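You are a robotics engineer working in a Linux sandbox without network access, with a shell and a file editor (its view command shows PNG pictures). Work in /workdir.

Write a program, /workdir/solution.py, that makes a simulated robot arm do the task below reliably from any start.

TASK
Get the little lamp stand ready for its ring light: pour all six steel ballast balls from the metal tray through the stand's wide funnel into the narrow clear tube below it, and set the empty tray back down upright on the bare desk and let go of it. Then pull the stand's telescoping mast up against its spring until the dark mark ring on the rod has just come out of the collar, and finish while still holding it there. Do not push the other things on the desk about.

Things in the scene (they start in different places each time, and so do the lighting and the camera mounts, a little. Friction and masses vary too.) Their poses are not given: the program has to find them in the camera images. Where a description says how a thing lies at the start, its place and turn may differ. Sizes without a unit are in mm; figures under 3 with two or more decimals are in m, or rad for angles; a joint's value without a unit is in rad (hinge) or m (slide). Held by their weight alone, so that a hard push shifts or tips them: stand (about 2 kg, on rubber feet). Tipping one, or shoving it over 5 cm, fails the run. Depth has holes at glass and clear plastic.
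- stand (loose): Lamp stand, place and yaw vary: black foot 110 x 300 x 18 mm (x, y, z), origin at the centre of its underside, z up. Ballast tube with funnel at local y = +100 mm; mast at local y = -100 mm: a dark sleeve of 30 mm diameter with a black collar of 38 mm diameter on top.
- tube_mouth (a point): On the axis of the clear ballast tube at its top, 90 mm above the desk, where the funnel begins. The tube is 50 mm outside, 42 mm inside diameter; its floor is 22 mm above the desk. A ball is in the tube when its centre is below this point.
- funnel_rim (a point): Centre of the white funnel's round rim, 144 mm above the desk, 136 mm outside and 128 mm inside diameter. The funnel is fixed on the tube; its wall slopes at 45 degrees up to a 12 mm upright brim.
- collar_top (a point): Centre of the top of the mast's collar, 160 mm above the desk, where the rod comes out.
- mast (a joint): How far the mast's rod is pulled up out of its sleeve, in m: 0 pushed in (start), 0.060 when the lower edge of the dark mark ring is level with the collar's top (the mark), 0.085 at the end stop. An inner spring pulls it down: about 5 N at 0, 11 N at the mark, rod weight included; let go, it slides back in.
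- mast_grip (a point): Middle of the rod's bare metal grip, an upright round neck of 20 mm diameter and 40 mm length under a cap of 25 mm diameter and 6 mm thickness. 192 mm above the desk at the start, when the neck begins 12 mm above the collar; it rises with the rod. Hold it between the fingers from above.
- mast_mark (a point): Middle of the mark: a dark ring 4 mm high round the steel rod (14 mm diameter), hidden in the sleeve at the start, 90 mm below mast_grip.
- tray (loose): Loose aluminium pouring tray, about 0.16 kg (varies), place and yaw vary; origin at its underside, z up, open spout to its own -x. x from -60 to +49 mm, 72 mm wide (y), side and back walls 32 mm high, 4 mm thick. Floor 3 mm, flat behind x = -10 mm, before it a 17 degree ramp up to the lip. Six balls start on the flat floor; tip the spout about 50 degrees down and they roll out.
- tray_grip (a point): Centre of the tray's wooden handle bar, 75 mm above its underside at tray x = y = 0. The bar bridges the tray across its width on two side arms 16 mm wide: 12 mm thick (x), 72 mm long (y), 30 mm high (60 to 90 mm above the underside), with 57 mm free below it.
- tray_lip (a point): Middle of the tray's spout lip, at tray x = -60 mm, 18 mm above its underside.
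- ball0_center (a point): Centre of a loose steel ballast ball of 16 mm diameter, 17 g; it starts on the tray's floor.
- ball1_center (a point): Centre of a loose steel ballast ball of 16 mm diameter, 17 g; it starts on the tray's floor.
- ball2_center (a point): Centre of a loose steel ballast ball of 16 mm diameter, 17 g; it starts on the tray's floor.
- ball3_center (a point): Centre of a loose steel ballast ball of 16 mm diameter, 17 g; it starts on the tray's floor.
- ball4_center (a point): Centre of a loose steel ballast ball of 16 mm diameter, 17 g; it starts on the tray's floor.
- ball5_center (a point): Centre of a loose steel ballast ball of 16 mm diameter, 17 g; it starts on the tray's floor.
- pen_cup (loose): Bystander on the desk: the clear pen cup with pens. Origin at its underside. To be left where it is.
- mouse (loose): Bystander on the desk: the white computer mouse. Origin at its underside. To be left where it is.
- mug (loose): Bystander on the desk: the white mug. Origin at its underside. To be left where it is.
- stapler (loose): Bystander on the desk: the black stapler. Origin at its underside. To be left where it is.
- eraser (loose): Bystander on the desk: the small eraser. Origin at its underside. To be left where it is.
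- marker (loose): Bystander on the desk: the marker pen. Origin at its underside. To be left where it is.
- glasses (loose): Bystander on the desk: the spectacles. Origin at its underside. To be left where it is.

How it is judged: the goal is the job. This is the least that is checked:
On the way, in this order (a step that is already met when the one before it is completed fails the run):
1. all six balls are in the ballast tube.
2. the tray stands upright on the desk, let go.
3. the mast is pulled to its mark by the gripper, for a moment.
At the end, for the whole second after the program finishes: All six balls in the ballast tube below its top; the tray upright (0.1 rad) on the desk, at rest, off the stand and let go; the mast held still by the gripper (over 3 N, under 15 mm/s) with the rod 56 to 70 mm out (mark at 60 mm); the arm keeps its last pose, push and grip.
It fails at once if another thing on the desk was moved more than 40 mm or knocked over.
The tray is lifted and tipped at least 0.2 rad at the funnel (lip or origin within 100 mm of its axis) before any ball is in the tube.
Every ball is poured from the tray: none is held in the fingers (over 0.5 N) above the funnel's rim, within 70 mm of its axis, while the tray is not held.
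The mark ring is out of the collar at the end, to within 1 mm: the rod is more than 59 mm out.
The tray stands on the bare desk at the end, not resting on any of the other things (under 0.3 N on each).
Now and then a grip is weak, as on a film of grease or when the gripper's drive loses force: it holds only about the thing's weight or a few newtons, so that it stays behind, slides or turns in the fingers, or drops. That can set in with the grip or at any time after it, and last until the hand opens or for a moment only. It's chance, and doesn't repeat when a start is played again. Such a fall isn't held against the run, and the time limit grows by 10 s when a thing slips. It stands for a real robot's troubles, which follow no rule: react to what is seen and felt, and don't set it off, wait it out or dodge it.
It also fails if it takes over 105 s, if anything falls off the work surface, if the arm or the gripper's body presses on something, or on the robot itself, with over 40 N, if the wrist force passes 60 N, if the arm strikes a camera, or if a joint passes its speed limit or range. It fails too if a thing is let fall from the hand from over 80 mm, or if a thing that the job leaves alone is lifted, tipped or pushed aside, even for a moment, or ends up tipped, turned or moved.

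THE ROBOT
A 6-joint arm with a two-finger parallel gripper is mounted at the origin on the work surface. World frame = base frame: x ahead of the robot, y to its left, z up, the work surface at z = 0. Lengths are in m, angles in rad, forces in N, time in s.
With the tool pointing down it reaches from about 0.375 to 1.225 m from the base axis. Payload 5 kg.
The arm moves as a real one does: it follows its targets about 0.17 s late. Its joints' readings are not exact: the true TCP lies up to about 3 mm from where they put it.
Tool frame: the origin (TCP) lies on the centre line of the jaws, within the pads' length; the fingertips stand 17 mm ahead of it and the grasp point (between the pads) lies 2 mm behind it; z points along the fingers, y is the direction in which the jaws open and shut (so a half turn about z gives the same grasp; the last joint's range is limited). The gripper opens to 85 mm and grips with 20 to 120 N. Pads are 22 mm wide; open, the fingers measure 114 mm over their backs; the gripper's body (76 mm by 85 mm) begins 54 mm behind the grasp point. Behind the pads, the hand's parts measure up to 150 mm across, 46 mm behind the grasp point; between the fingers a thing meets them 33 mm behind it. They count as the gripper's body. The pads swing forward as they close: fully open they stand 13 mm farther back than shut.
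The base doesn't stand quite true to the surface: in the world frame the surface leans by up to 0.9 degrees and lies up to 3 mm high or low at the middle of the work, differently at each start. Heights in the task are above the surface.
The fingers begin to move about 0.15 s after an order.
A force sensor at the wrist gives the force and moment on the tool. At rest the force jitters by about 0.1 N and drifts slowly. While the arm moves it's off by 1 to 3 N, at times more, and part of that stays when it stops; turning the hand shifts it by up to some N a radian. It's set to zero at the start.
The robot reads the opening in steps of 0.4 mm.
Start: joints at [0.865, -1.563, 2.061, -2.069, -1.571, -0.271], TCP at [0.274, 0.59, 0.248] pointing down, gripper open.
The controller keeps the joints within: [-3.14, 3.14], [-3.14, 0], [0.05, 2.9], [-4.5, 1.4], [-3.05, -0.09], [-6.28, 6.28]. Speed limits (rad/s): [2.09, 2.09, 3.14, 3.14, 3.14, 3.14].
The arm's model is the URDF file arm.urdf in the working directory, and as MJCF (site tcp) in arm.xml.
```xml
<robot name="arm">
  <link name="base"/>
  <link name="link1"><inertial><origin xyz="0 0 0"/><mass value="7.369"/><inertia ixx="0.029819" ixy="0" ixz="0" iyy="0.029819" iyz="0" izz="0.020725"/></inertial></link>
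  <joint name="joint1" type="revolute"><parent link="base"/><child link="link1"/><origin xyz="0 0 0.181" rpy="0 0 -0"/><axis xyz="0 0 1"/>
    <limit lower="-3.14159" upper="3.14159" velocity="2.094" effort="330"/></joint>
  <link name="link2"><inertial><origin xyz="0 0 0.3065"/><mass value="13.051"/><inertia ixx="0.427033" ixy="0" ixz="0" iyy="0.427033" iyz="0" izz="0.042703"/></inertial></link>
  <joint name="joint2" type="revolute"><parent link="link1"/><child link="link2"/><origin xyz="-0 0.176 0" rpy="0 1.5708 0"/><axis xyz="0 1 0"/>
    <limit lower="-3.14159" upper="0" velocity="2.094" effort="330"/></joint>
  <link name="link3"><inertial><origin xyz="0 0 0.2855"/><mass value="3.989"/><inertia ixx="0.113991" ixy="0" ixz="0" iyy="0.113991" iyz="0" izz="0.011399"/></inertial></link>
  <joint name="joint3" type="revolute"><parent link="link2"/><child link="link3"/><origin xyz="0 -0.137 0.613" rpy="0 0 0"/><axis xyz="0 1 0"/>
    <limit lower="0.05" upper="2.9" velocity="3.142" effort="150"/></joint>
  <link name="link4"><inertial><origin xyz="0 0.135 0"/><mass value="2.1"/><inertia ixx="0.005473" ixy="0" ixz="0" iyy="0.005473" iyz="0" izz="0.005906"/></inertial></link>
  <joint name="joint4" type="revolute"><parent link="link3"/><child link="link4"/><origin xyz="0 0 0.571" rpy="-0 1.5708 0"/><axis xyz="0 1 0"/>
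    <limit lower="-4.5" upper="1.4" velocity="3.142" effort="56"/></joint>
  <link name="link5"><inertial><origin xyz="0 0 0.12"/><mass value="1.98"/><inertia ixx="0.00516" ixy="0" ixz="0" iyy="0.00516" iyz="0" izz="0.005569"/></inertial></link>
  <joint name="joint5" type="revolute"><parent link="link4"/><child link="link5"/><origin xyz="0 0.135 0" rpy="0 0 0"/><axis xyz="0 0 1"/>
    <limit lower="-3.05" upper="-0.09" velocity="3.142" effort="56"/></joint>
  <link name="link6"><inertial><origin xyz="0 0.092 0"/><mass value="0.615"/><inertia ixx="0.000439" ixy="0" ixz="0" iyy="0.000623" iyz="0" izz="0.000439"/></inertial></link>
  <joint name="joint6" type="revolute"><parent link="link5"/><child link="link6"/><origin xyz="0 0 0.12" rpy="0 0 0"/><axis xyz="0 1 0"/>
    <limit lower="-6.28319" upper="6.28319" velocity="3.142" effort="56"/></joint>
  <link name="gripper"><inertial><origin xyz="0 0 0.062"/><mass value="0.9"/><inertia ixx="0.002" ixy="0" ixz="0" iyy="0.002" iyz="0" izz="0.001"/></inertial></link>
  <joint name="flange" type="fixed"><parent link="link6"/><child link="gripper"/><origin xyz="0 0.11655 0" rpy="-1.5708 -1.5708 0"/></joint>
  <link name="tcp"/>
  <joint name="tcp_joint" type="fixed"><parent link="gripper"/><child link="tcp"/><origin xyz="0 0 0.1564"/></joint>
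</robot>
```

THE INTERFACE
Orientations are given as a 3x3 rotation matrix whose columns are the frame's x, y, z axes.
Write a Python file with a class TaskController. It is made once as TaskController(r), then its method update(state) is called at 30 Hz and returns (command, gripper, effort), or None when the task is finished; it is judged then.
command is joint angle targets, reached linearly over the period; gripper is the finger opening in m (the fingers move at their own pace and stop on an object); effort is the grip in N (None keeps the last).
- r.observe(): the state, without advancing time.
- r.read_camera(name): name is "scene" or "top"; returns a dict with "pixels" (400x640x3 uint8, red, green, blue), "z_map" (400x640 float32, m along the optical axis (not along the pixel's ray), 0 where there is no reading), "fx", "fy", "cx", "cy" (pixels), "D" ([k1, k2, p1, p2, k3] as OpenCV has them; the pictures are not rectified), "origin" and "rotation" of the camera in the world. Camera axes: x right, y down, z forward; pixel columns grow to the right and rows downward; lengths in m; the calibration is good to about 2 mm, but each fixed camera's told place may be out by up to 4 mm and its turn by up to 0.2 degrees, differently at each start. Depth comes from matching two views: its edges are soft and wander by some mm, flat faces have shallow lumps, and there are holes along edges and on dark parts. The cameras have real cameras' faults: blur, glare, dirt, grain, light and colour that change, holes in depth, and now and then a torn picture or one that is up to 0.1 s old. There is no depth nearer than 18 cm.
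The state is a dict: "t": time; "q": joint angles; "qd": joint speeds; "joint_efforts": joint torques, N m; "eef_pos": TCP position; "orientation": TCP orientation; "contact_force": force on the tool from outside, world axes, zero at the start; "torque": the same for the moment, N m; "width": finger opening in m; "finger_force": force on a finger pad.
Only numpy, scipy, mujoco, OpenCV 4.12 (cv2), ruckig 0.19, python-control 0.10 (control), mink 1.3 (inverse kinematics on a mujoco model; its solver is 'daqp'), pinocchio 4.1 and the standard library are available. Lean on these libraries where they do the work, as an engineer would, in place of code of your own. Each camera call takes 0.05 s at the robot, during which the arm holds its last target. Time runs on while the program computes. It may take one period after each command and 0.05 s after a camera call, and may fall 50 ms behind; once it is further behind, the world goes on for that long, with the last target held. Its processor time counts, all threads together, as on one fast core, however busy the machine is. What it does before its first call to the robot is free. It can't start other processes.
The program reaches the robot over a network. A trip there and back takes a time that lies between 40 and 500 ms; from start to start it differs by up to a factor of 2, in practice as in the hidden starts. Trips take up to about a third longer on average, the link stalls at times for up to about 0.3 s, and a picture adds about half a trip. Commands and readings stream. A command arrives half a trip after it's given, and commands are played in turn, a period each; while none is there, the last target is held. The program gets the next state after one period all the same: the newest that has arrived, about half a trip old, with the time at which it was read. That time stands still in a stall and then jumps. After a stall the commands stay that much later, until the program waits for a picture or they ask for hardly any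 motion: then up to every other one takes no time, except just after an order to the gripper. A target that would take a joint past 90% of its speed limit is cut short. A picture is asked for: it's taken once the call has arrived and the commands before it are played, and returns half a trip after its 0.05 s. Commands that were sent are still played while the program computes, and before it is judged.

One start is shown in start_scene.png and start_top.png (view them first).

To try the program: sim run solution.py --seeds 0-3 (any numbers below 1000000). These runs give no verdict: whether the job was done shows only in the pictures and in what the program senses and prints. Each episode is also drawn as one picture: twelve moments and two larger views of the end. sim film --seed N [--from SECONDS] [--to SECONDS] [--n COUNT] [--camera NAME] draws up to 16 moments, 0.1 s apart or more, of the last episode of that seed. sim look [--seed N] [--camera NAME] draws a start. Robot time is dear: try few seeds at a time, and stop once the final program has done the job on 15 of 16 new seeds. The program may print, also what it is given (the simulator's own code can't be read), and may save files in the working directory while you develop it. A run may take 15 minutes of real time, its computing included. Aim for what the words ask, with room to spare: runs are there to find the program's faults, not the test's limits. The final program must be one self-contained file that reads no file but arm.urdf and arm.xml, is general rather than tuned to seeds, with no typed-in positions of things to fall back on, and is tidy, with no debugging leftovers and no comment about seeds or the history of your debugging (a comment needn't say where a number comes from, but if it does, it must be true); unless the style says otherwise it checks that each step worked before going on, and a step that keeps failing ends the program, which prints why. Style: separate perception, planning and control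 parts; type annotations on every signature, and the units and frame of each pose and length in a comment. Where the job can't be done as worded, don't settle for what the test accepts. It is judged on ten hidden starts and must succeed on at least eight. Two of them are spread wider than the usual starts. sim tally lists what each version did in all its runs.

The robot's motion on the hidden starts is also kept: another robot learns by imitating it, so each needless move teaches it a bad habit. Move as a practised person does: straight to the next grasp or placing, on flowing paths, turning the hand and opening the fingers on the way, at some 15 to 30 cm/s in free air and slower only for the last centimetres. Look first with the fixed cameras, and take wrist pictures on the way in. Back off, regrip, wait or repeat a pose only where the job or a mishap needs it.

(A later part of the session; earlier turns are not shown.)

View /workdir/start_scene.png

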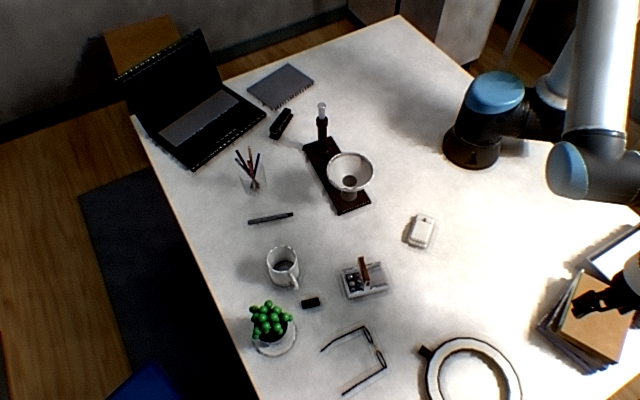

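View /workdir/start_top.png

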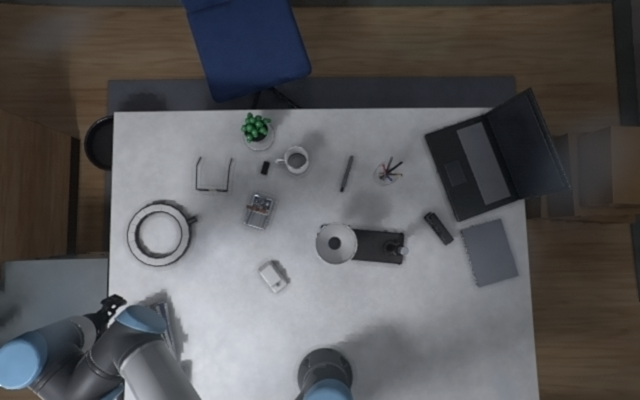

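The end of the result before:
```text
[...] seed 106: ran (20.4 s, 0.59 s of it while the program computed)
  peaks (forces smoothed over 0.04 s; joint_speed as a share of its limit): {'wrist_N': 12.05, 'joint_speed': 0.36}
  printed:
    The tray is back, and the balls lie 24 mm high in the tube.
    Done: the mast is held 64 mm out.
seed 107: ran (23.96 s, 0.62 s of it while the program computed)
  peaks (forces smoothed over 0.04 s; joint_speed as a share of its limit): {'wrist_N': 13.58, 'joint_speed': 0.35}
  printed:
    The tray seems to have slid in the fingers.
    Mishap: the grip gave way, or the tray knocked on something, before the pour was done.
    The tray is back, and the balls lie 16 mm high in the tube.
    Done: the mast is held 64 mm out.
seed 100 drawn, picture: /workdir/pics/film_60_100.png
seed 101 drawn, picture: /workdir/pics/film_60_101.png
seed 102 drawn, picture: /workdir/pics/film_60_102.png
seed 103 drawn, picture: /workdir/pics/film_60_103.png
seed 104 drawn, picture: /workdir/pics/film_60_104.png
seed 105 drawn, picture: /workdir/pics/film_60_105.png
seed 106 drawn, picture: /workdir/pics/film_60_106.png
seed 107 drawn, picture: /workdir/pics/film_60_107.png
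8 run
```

```bash
cd /workdir; cat > dev/ends.py <<'E'
import cv2,numpy as np,sys
ims=[cv2.imread(f)[675:] for f in sys.argv[1:]]
ims=[cv2.resize(np.hstack([i[110:420,80:460],i[60:370,720:1100]]),None,fx=1.28,fy=1.28,interpolation=cv2.INTER_CUBIC) for i in ims]
cv2.imwrite('/tmp/a.png',np.vstack([np.hstack(ims[i:i+2]) for i in range(0,len(ims),2)]))
E
python dev/ends.py pics/film_60_10?.png; sim film --seed 104 --from 3.5 --to 24 --n 16 --camera scene
```

View /tmp/a.png

```text
picture: /workdir/pics/part_2_104.png
```

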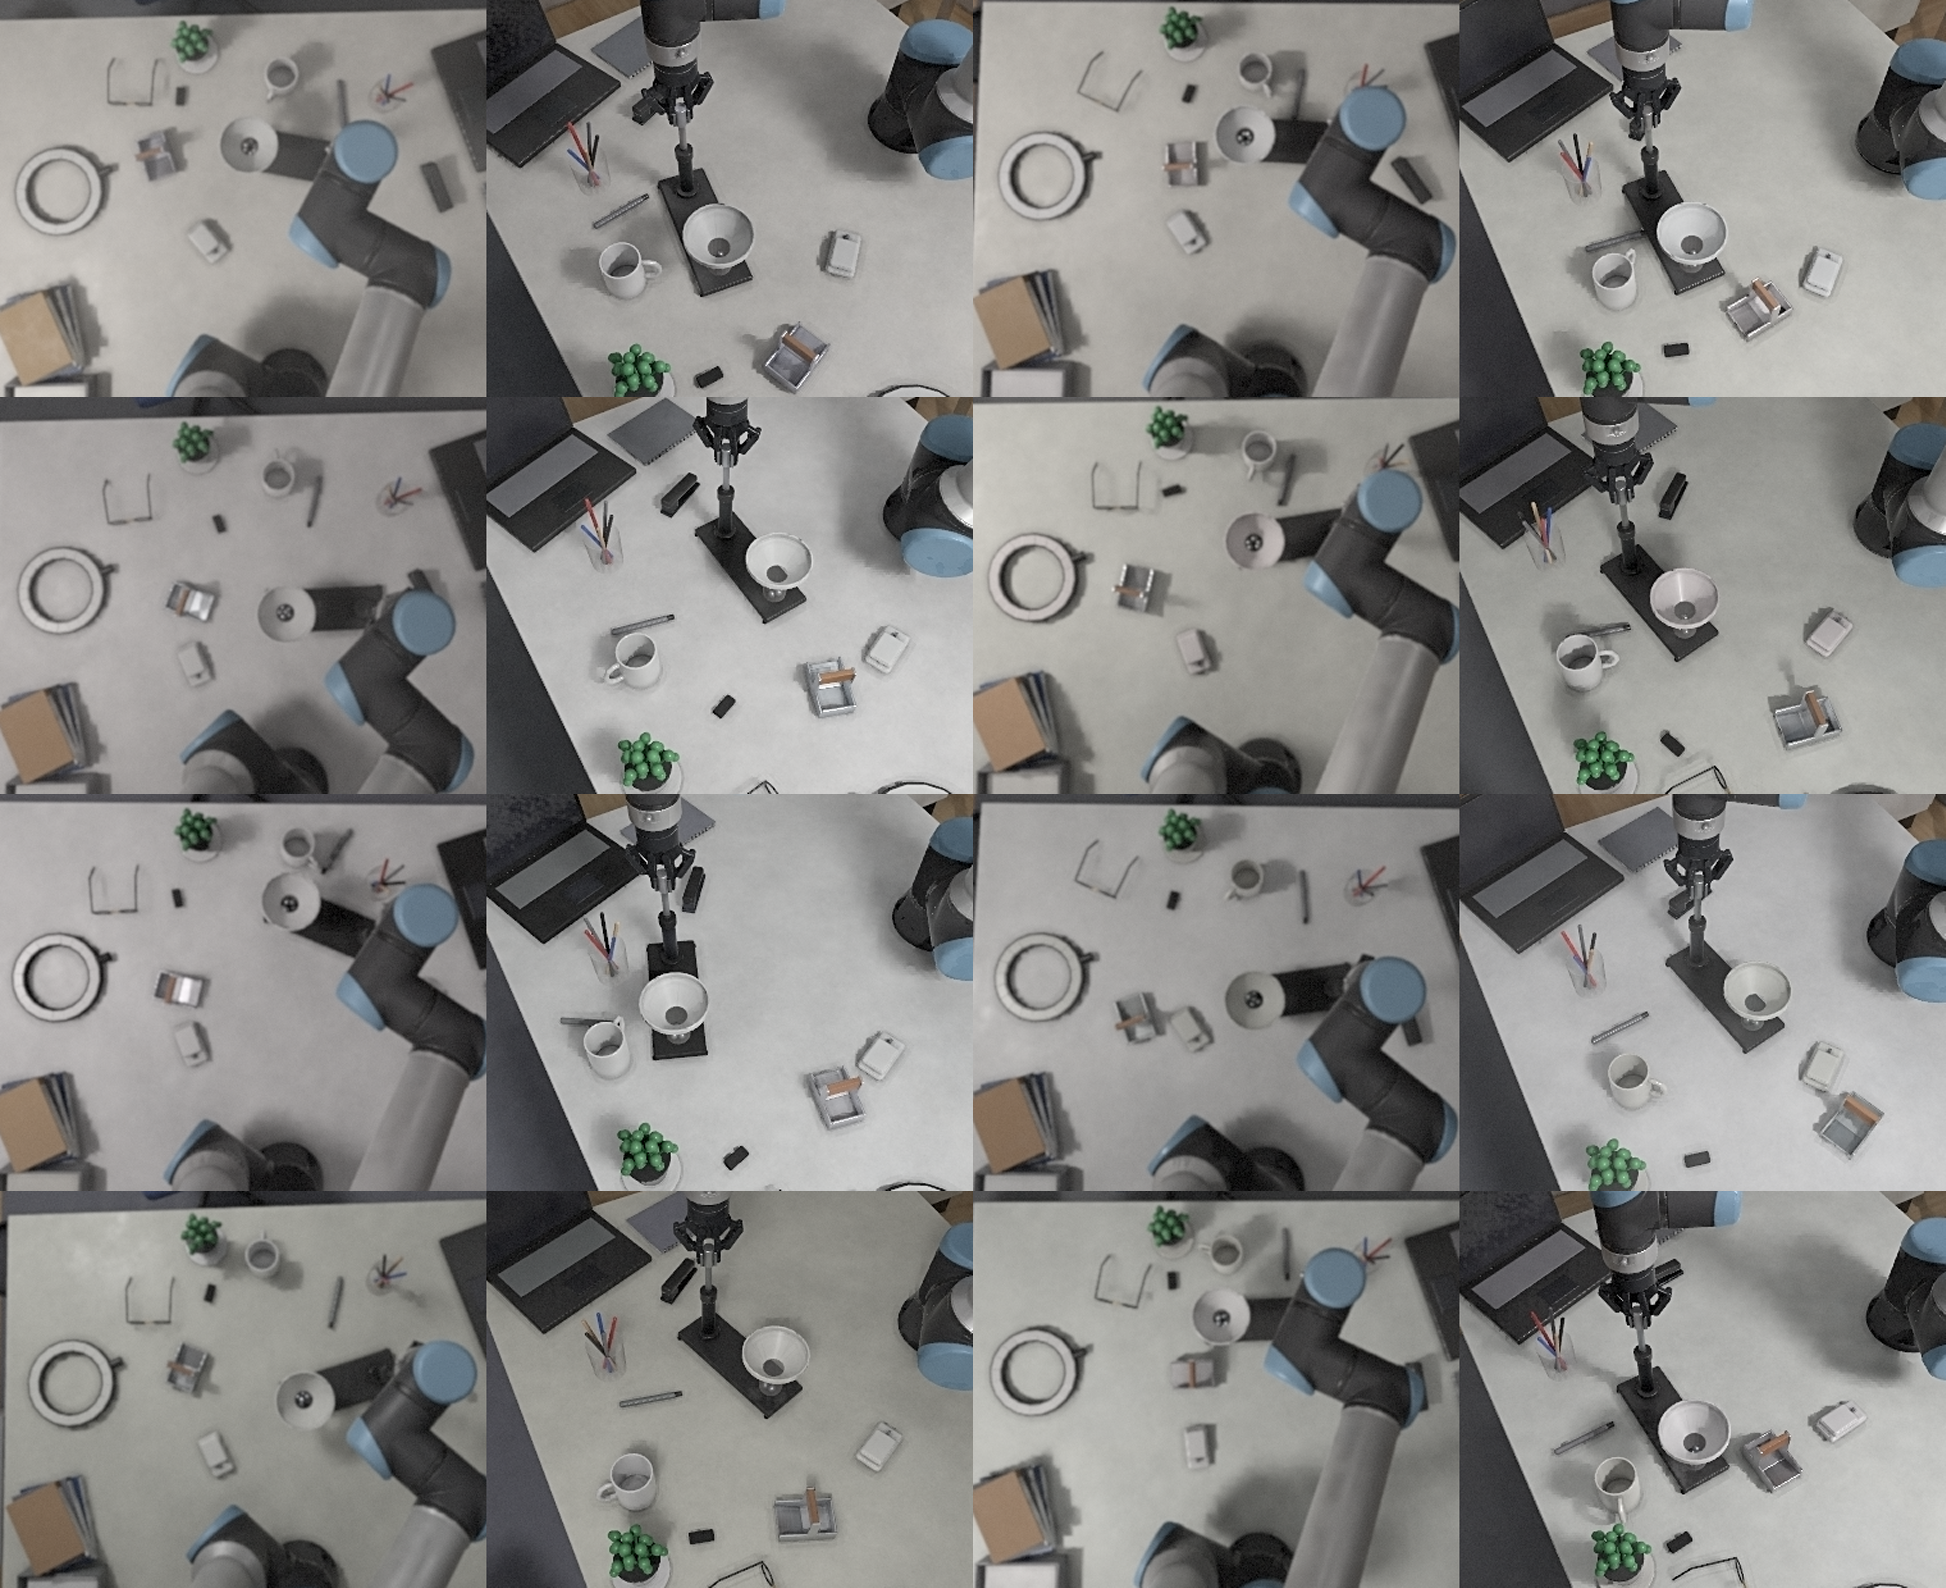

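View /workdir/pics/part_2_104.png

```bash
cd /workdir; sim run solution.py --seeds 108-115 | tee /tmp/o2.txt; python dev/ends.py $(grep -o '/workdir/pics/film.*png' /tmp/o2.txt)
```

View /tmp/a.png

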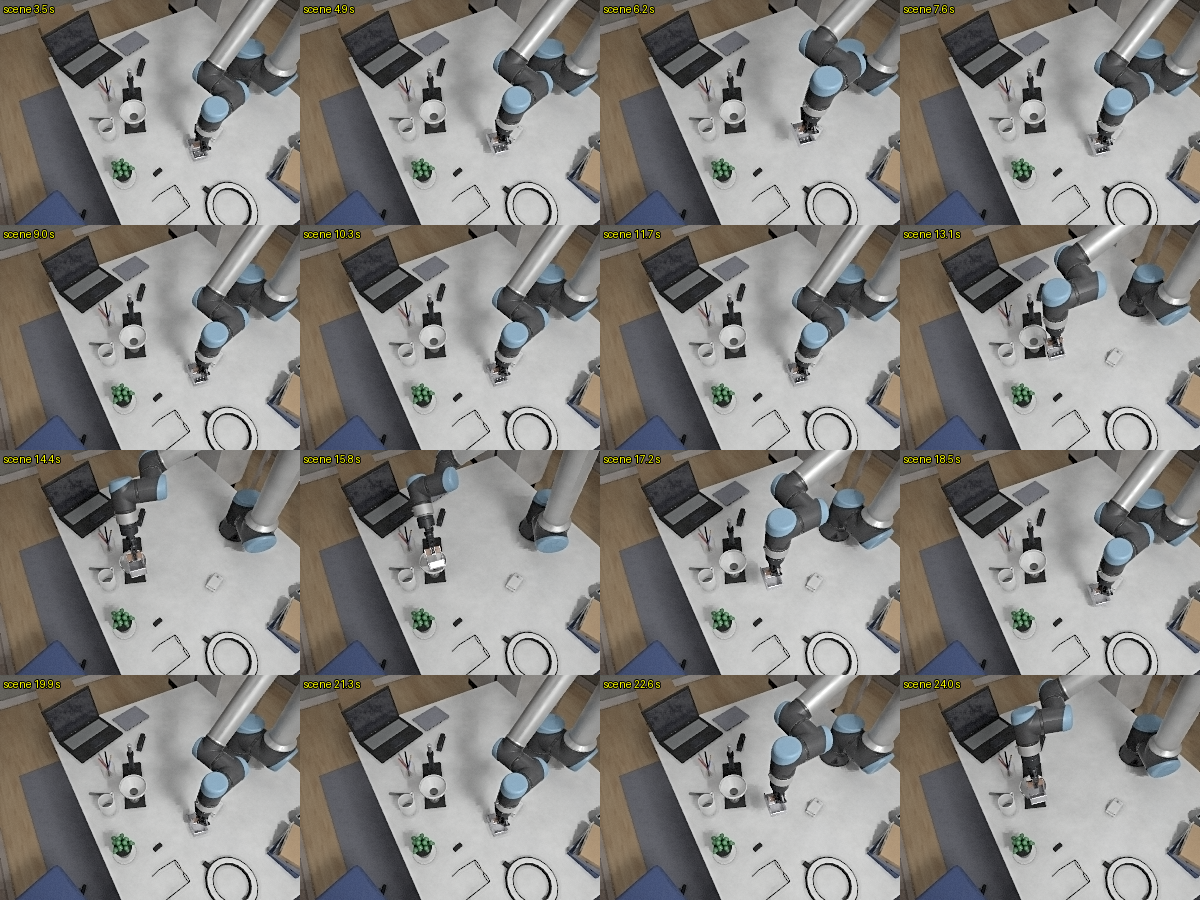

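```text
seed 108: ran (20.8 s, 0.33 s of it while the program computed)
  peaks (forces smoothed over 0.04 s; joint_speed as a share of its limit): {'wrist_N': 11.97, 'joint_speed': 0.48}
  printed:
    The tray is back, and the balls lie 16 mm high in the tube.
    Done: the mast is held 64 mm out.
seed 109: ran (20.24 s, 0.47 s of it while the program computed)
  peaks (forces smoothed over 0.04 s; joint_speed as a share of its limit): {'wrist_N': 11.98, 'joint_speed': 0.41}
  printed:
    The tray is back, and the balls lie 20 mm high in the tube.
    Done: the mast is held 64 mm out.
seed 110: ran (22.3 s, 0.49 s of it while the program computed)
  peaks (forces smoothed over 0.04 s; joint_speed as a share of its limit): {'wrist_N': 12.31, 'joint_speed': 0.52}
  printed:
    The tray is back, and the balls lie 19 mm high in the tube.
    Done: the mast is held 64 mm out.
seed 111: ran (20.97 s, 0.35 s of it while the program computed)
  peaks (forces smoothed over 0.04 s; joint_speed as a share of its limit): {'wrist_N': 11.94, 'joint_speed': 0.45}
  printed:
    The tray is back, and the balls lie 20 mm high in the tube.
    Done: the mast is held 64 mm out.
seed 112: ran (18.92 s, 0.49 s of it while the program computed)
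  peaks (forces smoothed over 0.04 s; joint_speed as a share of its limit): {'wrist_N': 11.99, 'joint_speed': 0.49}
  printed:
    The tray is back, and the balls lie 17 mm high in the tube.
    Done: the mast is held 64 mm out.
seed 113: ran (21.82 s, 0.42 s of it while the program computed)
  peaks (forces smoothed over 0.04 s; joint_speed as a share of its limit): {'wrist_N': 12.04, 'joint_speed': 0.33}
  printed:
    The tray is back, and the balls lie 19 mm high in the tube.
    Done: the mast is held 64 mm out.
seed 114: ran (21.78 s, 0.37 s of it while the program computed)
  peaks (forces smoothed over 0.04 s; joint_speed as a share of its limit): {'wrist_N': 12.02, 'joint_speed': 0.34}
  printed:
    The tube is hidden from above.
    Done: the mast is held 64 mm out.
seed 115: ran (20.24 s, 0.42 s of it while the program computed)
  peaks (forces smoothed over 0.04 s; joint_speed as a share of its limit): {'wrist_N': 11.9, 'joint_speed': 0.35}
  printed:
    The tray is back, and the balls lie 20 mm high in the tube.
    Done: the mast is held 64 mm out.
seed 108 drawn, picture: /workdir/pics/film_68_108.png
seed 109 drawn, picture: /workdir/pics/film_68_109.png
seed 110 drawn, picture: /workdir/pics/film_68_110.png
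seed 111 drawn, picture: /workdir/pics/film_68_111.png
seed 112 drawn, picture: /workdir/pics/film_68_112.png
seed 113 drawn, picture: /workdir/pics/film_68_113.png
seed 114 drawn, picture: /workdir/pics/film_68_114.png
seed 115 drawn, picture: /workdir/pics/film_68_115.png
8 run
```

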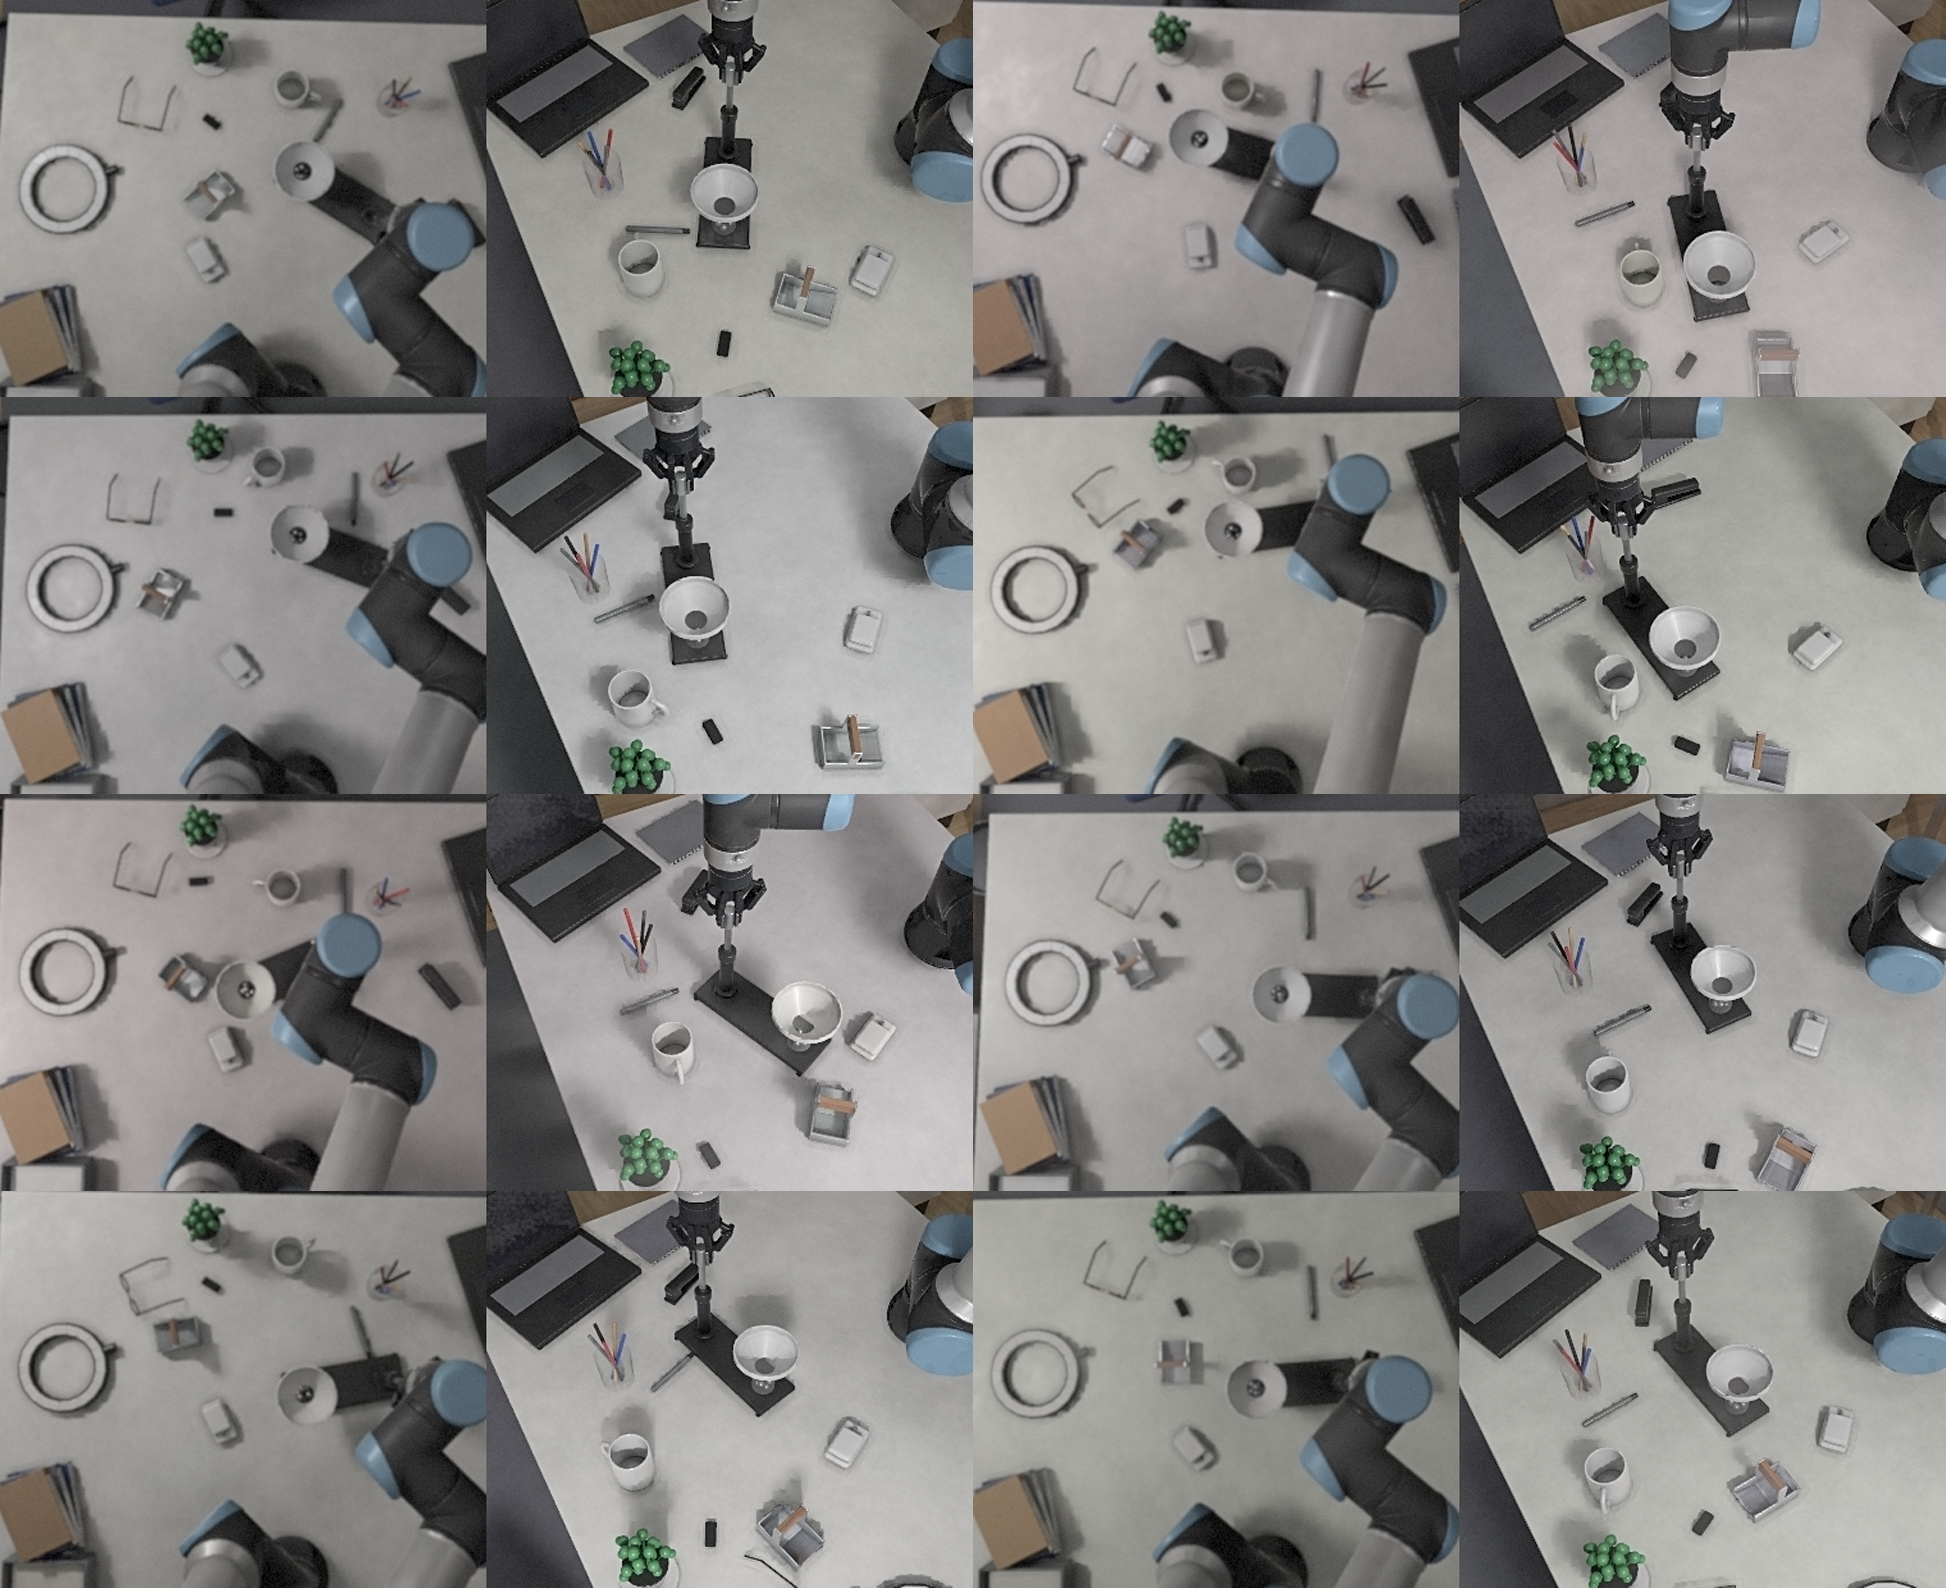

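```bash
cd /workdir; python - <<'E'
import cv2,numpy as np,glob
ims=[]
for f in sorted(glob.glob('pics/film_60_1*.png')+glob.glob('pics/film_68_1*.png')):
    i=cv2.imread(f); a,b=(cv2.cvtColor(x,cv2.COLOR_BGR2GRAY) for x in(i[:225,:300],i[450:675,900:1200]))
    ims.append(cv2.resize(np.dstack([a,a,b])[20:,40:],None,fx=1.85,fy=1.85,interpolation=cv2.INTER_CUBIC))
cv2.imwrite('/tmp/a.png',np.vstack([np.hstack(ims[i:i+4]) for i in range(0,16,4)]))
E
rm -f logged.py; sim tally; grep -n -i "seed\|#DEV\|open(" solution.py
```

View /tmp/a.png

```text
version 1, dev/capture.py: 2 runs, on seeds 0-1; peak wrist force 0 N, highest fall 0 mm, largest shift of a thing to be left alone 0 mm
version 2, dev/capture.py: 14 runs, on seeds 2-15; peak wrist force 0 N, highest fall 0 mm, largest shift of a thing to be left alone 0 mm
version 3, logged.py: 2 runs, on seeds 0-1; peak wrist force 12 N, highest fall 69 mm, largest shift of a thing to be left alone 0 mm
version 4, logged.py: 8 runs, on seeds 2-9; peak wrist force 12 N, highest fall 128 mm, largest shift of a thing to be left alone 0 mm
version 5, logged.py: 4 runs, on seeds 10-13; peak wrist force 8 N, highest fall 649 mm, largest shift of a thing to be left alone 0 mm
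version 6, logged.py: 4 runs, on seeds 20-23; peak wrist force 34 N, highest fall 88 mm, largest shift of a thing to be left alone 0 mm
version 7, logged.py: 8 runs, on seeds 8-15; peak wrist force 60 N, highest fall 128 mm, largest shift of a thing to be left alone 0 mm
version 8, logged.py: 4 runs, on seeds 9,11-13; peak wrist force 12 N, highest fall 134 mm, largest shift of a thing to be left alone 0 mm
version 9, logged.py: 2 runs, on seeds 1,13; peak wrist force 60 N, highest fall 113 mm, largest shift of a thing to be left alone 0 mm
version 10, logged.py: 4 runs, on seeds 2-3,5,14; peak wrist force 12 N, highest fall 148 mm, largest shift of a thing to be left alone 1 mm
version 11, solution.py as it stands: 16 runs, on seeds 100-115; peak wrist force 20 N, highest fall 122 mm, largest shift of a thing to be left alone 0 mm
```

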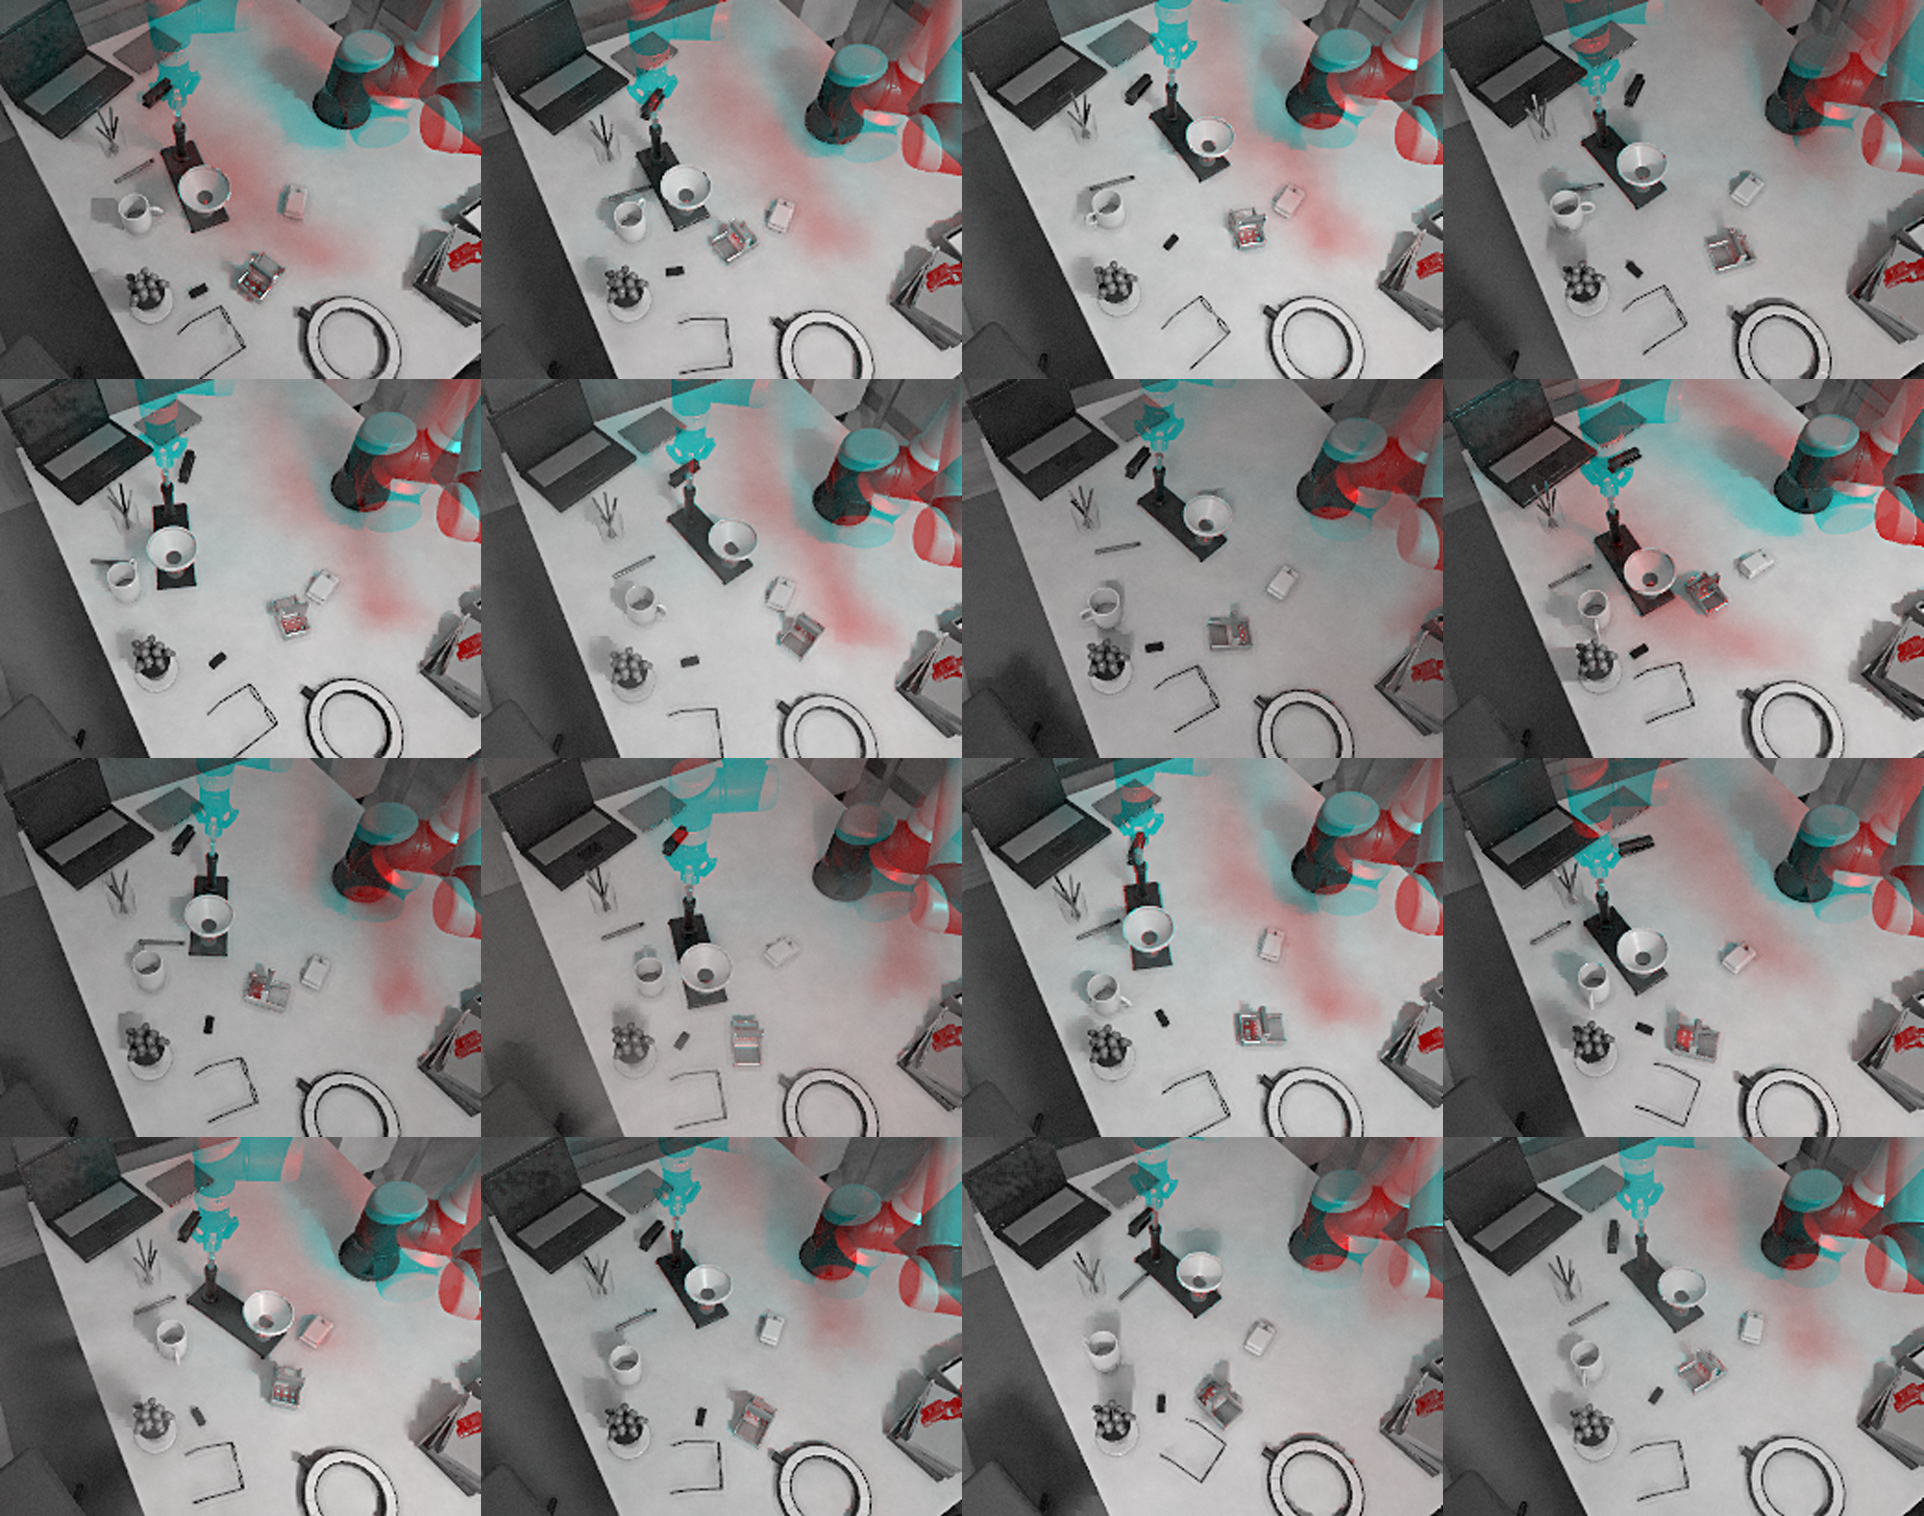

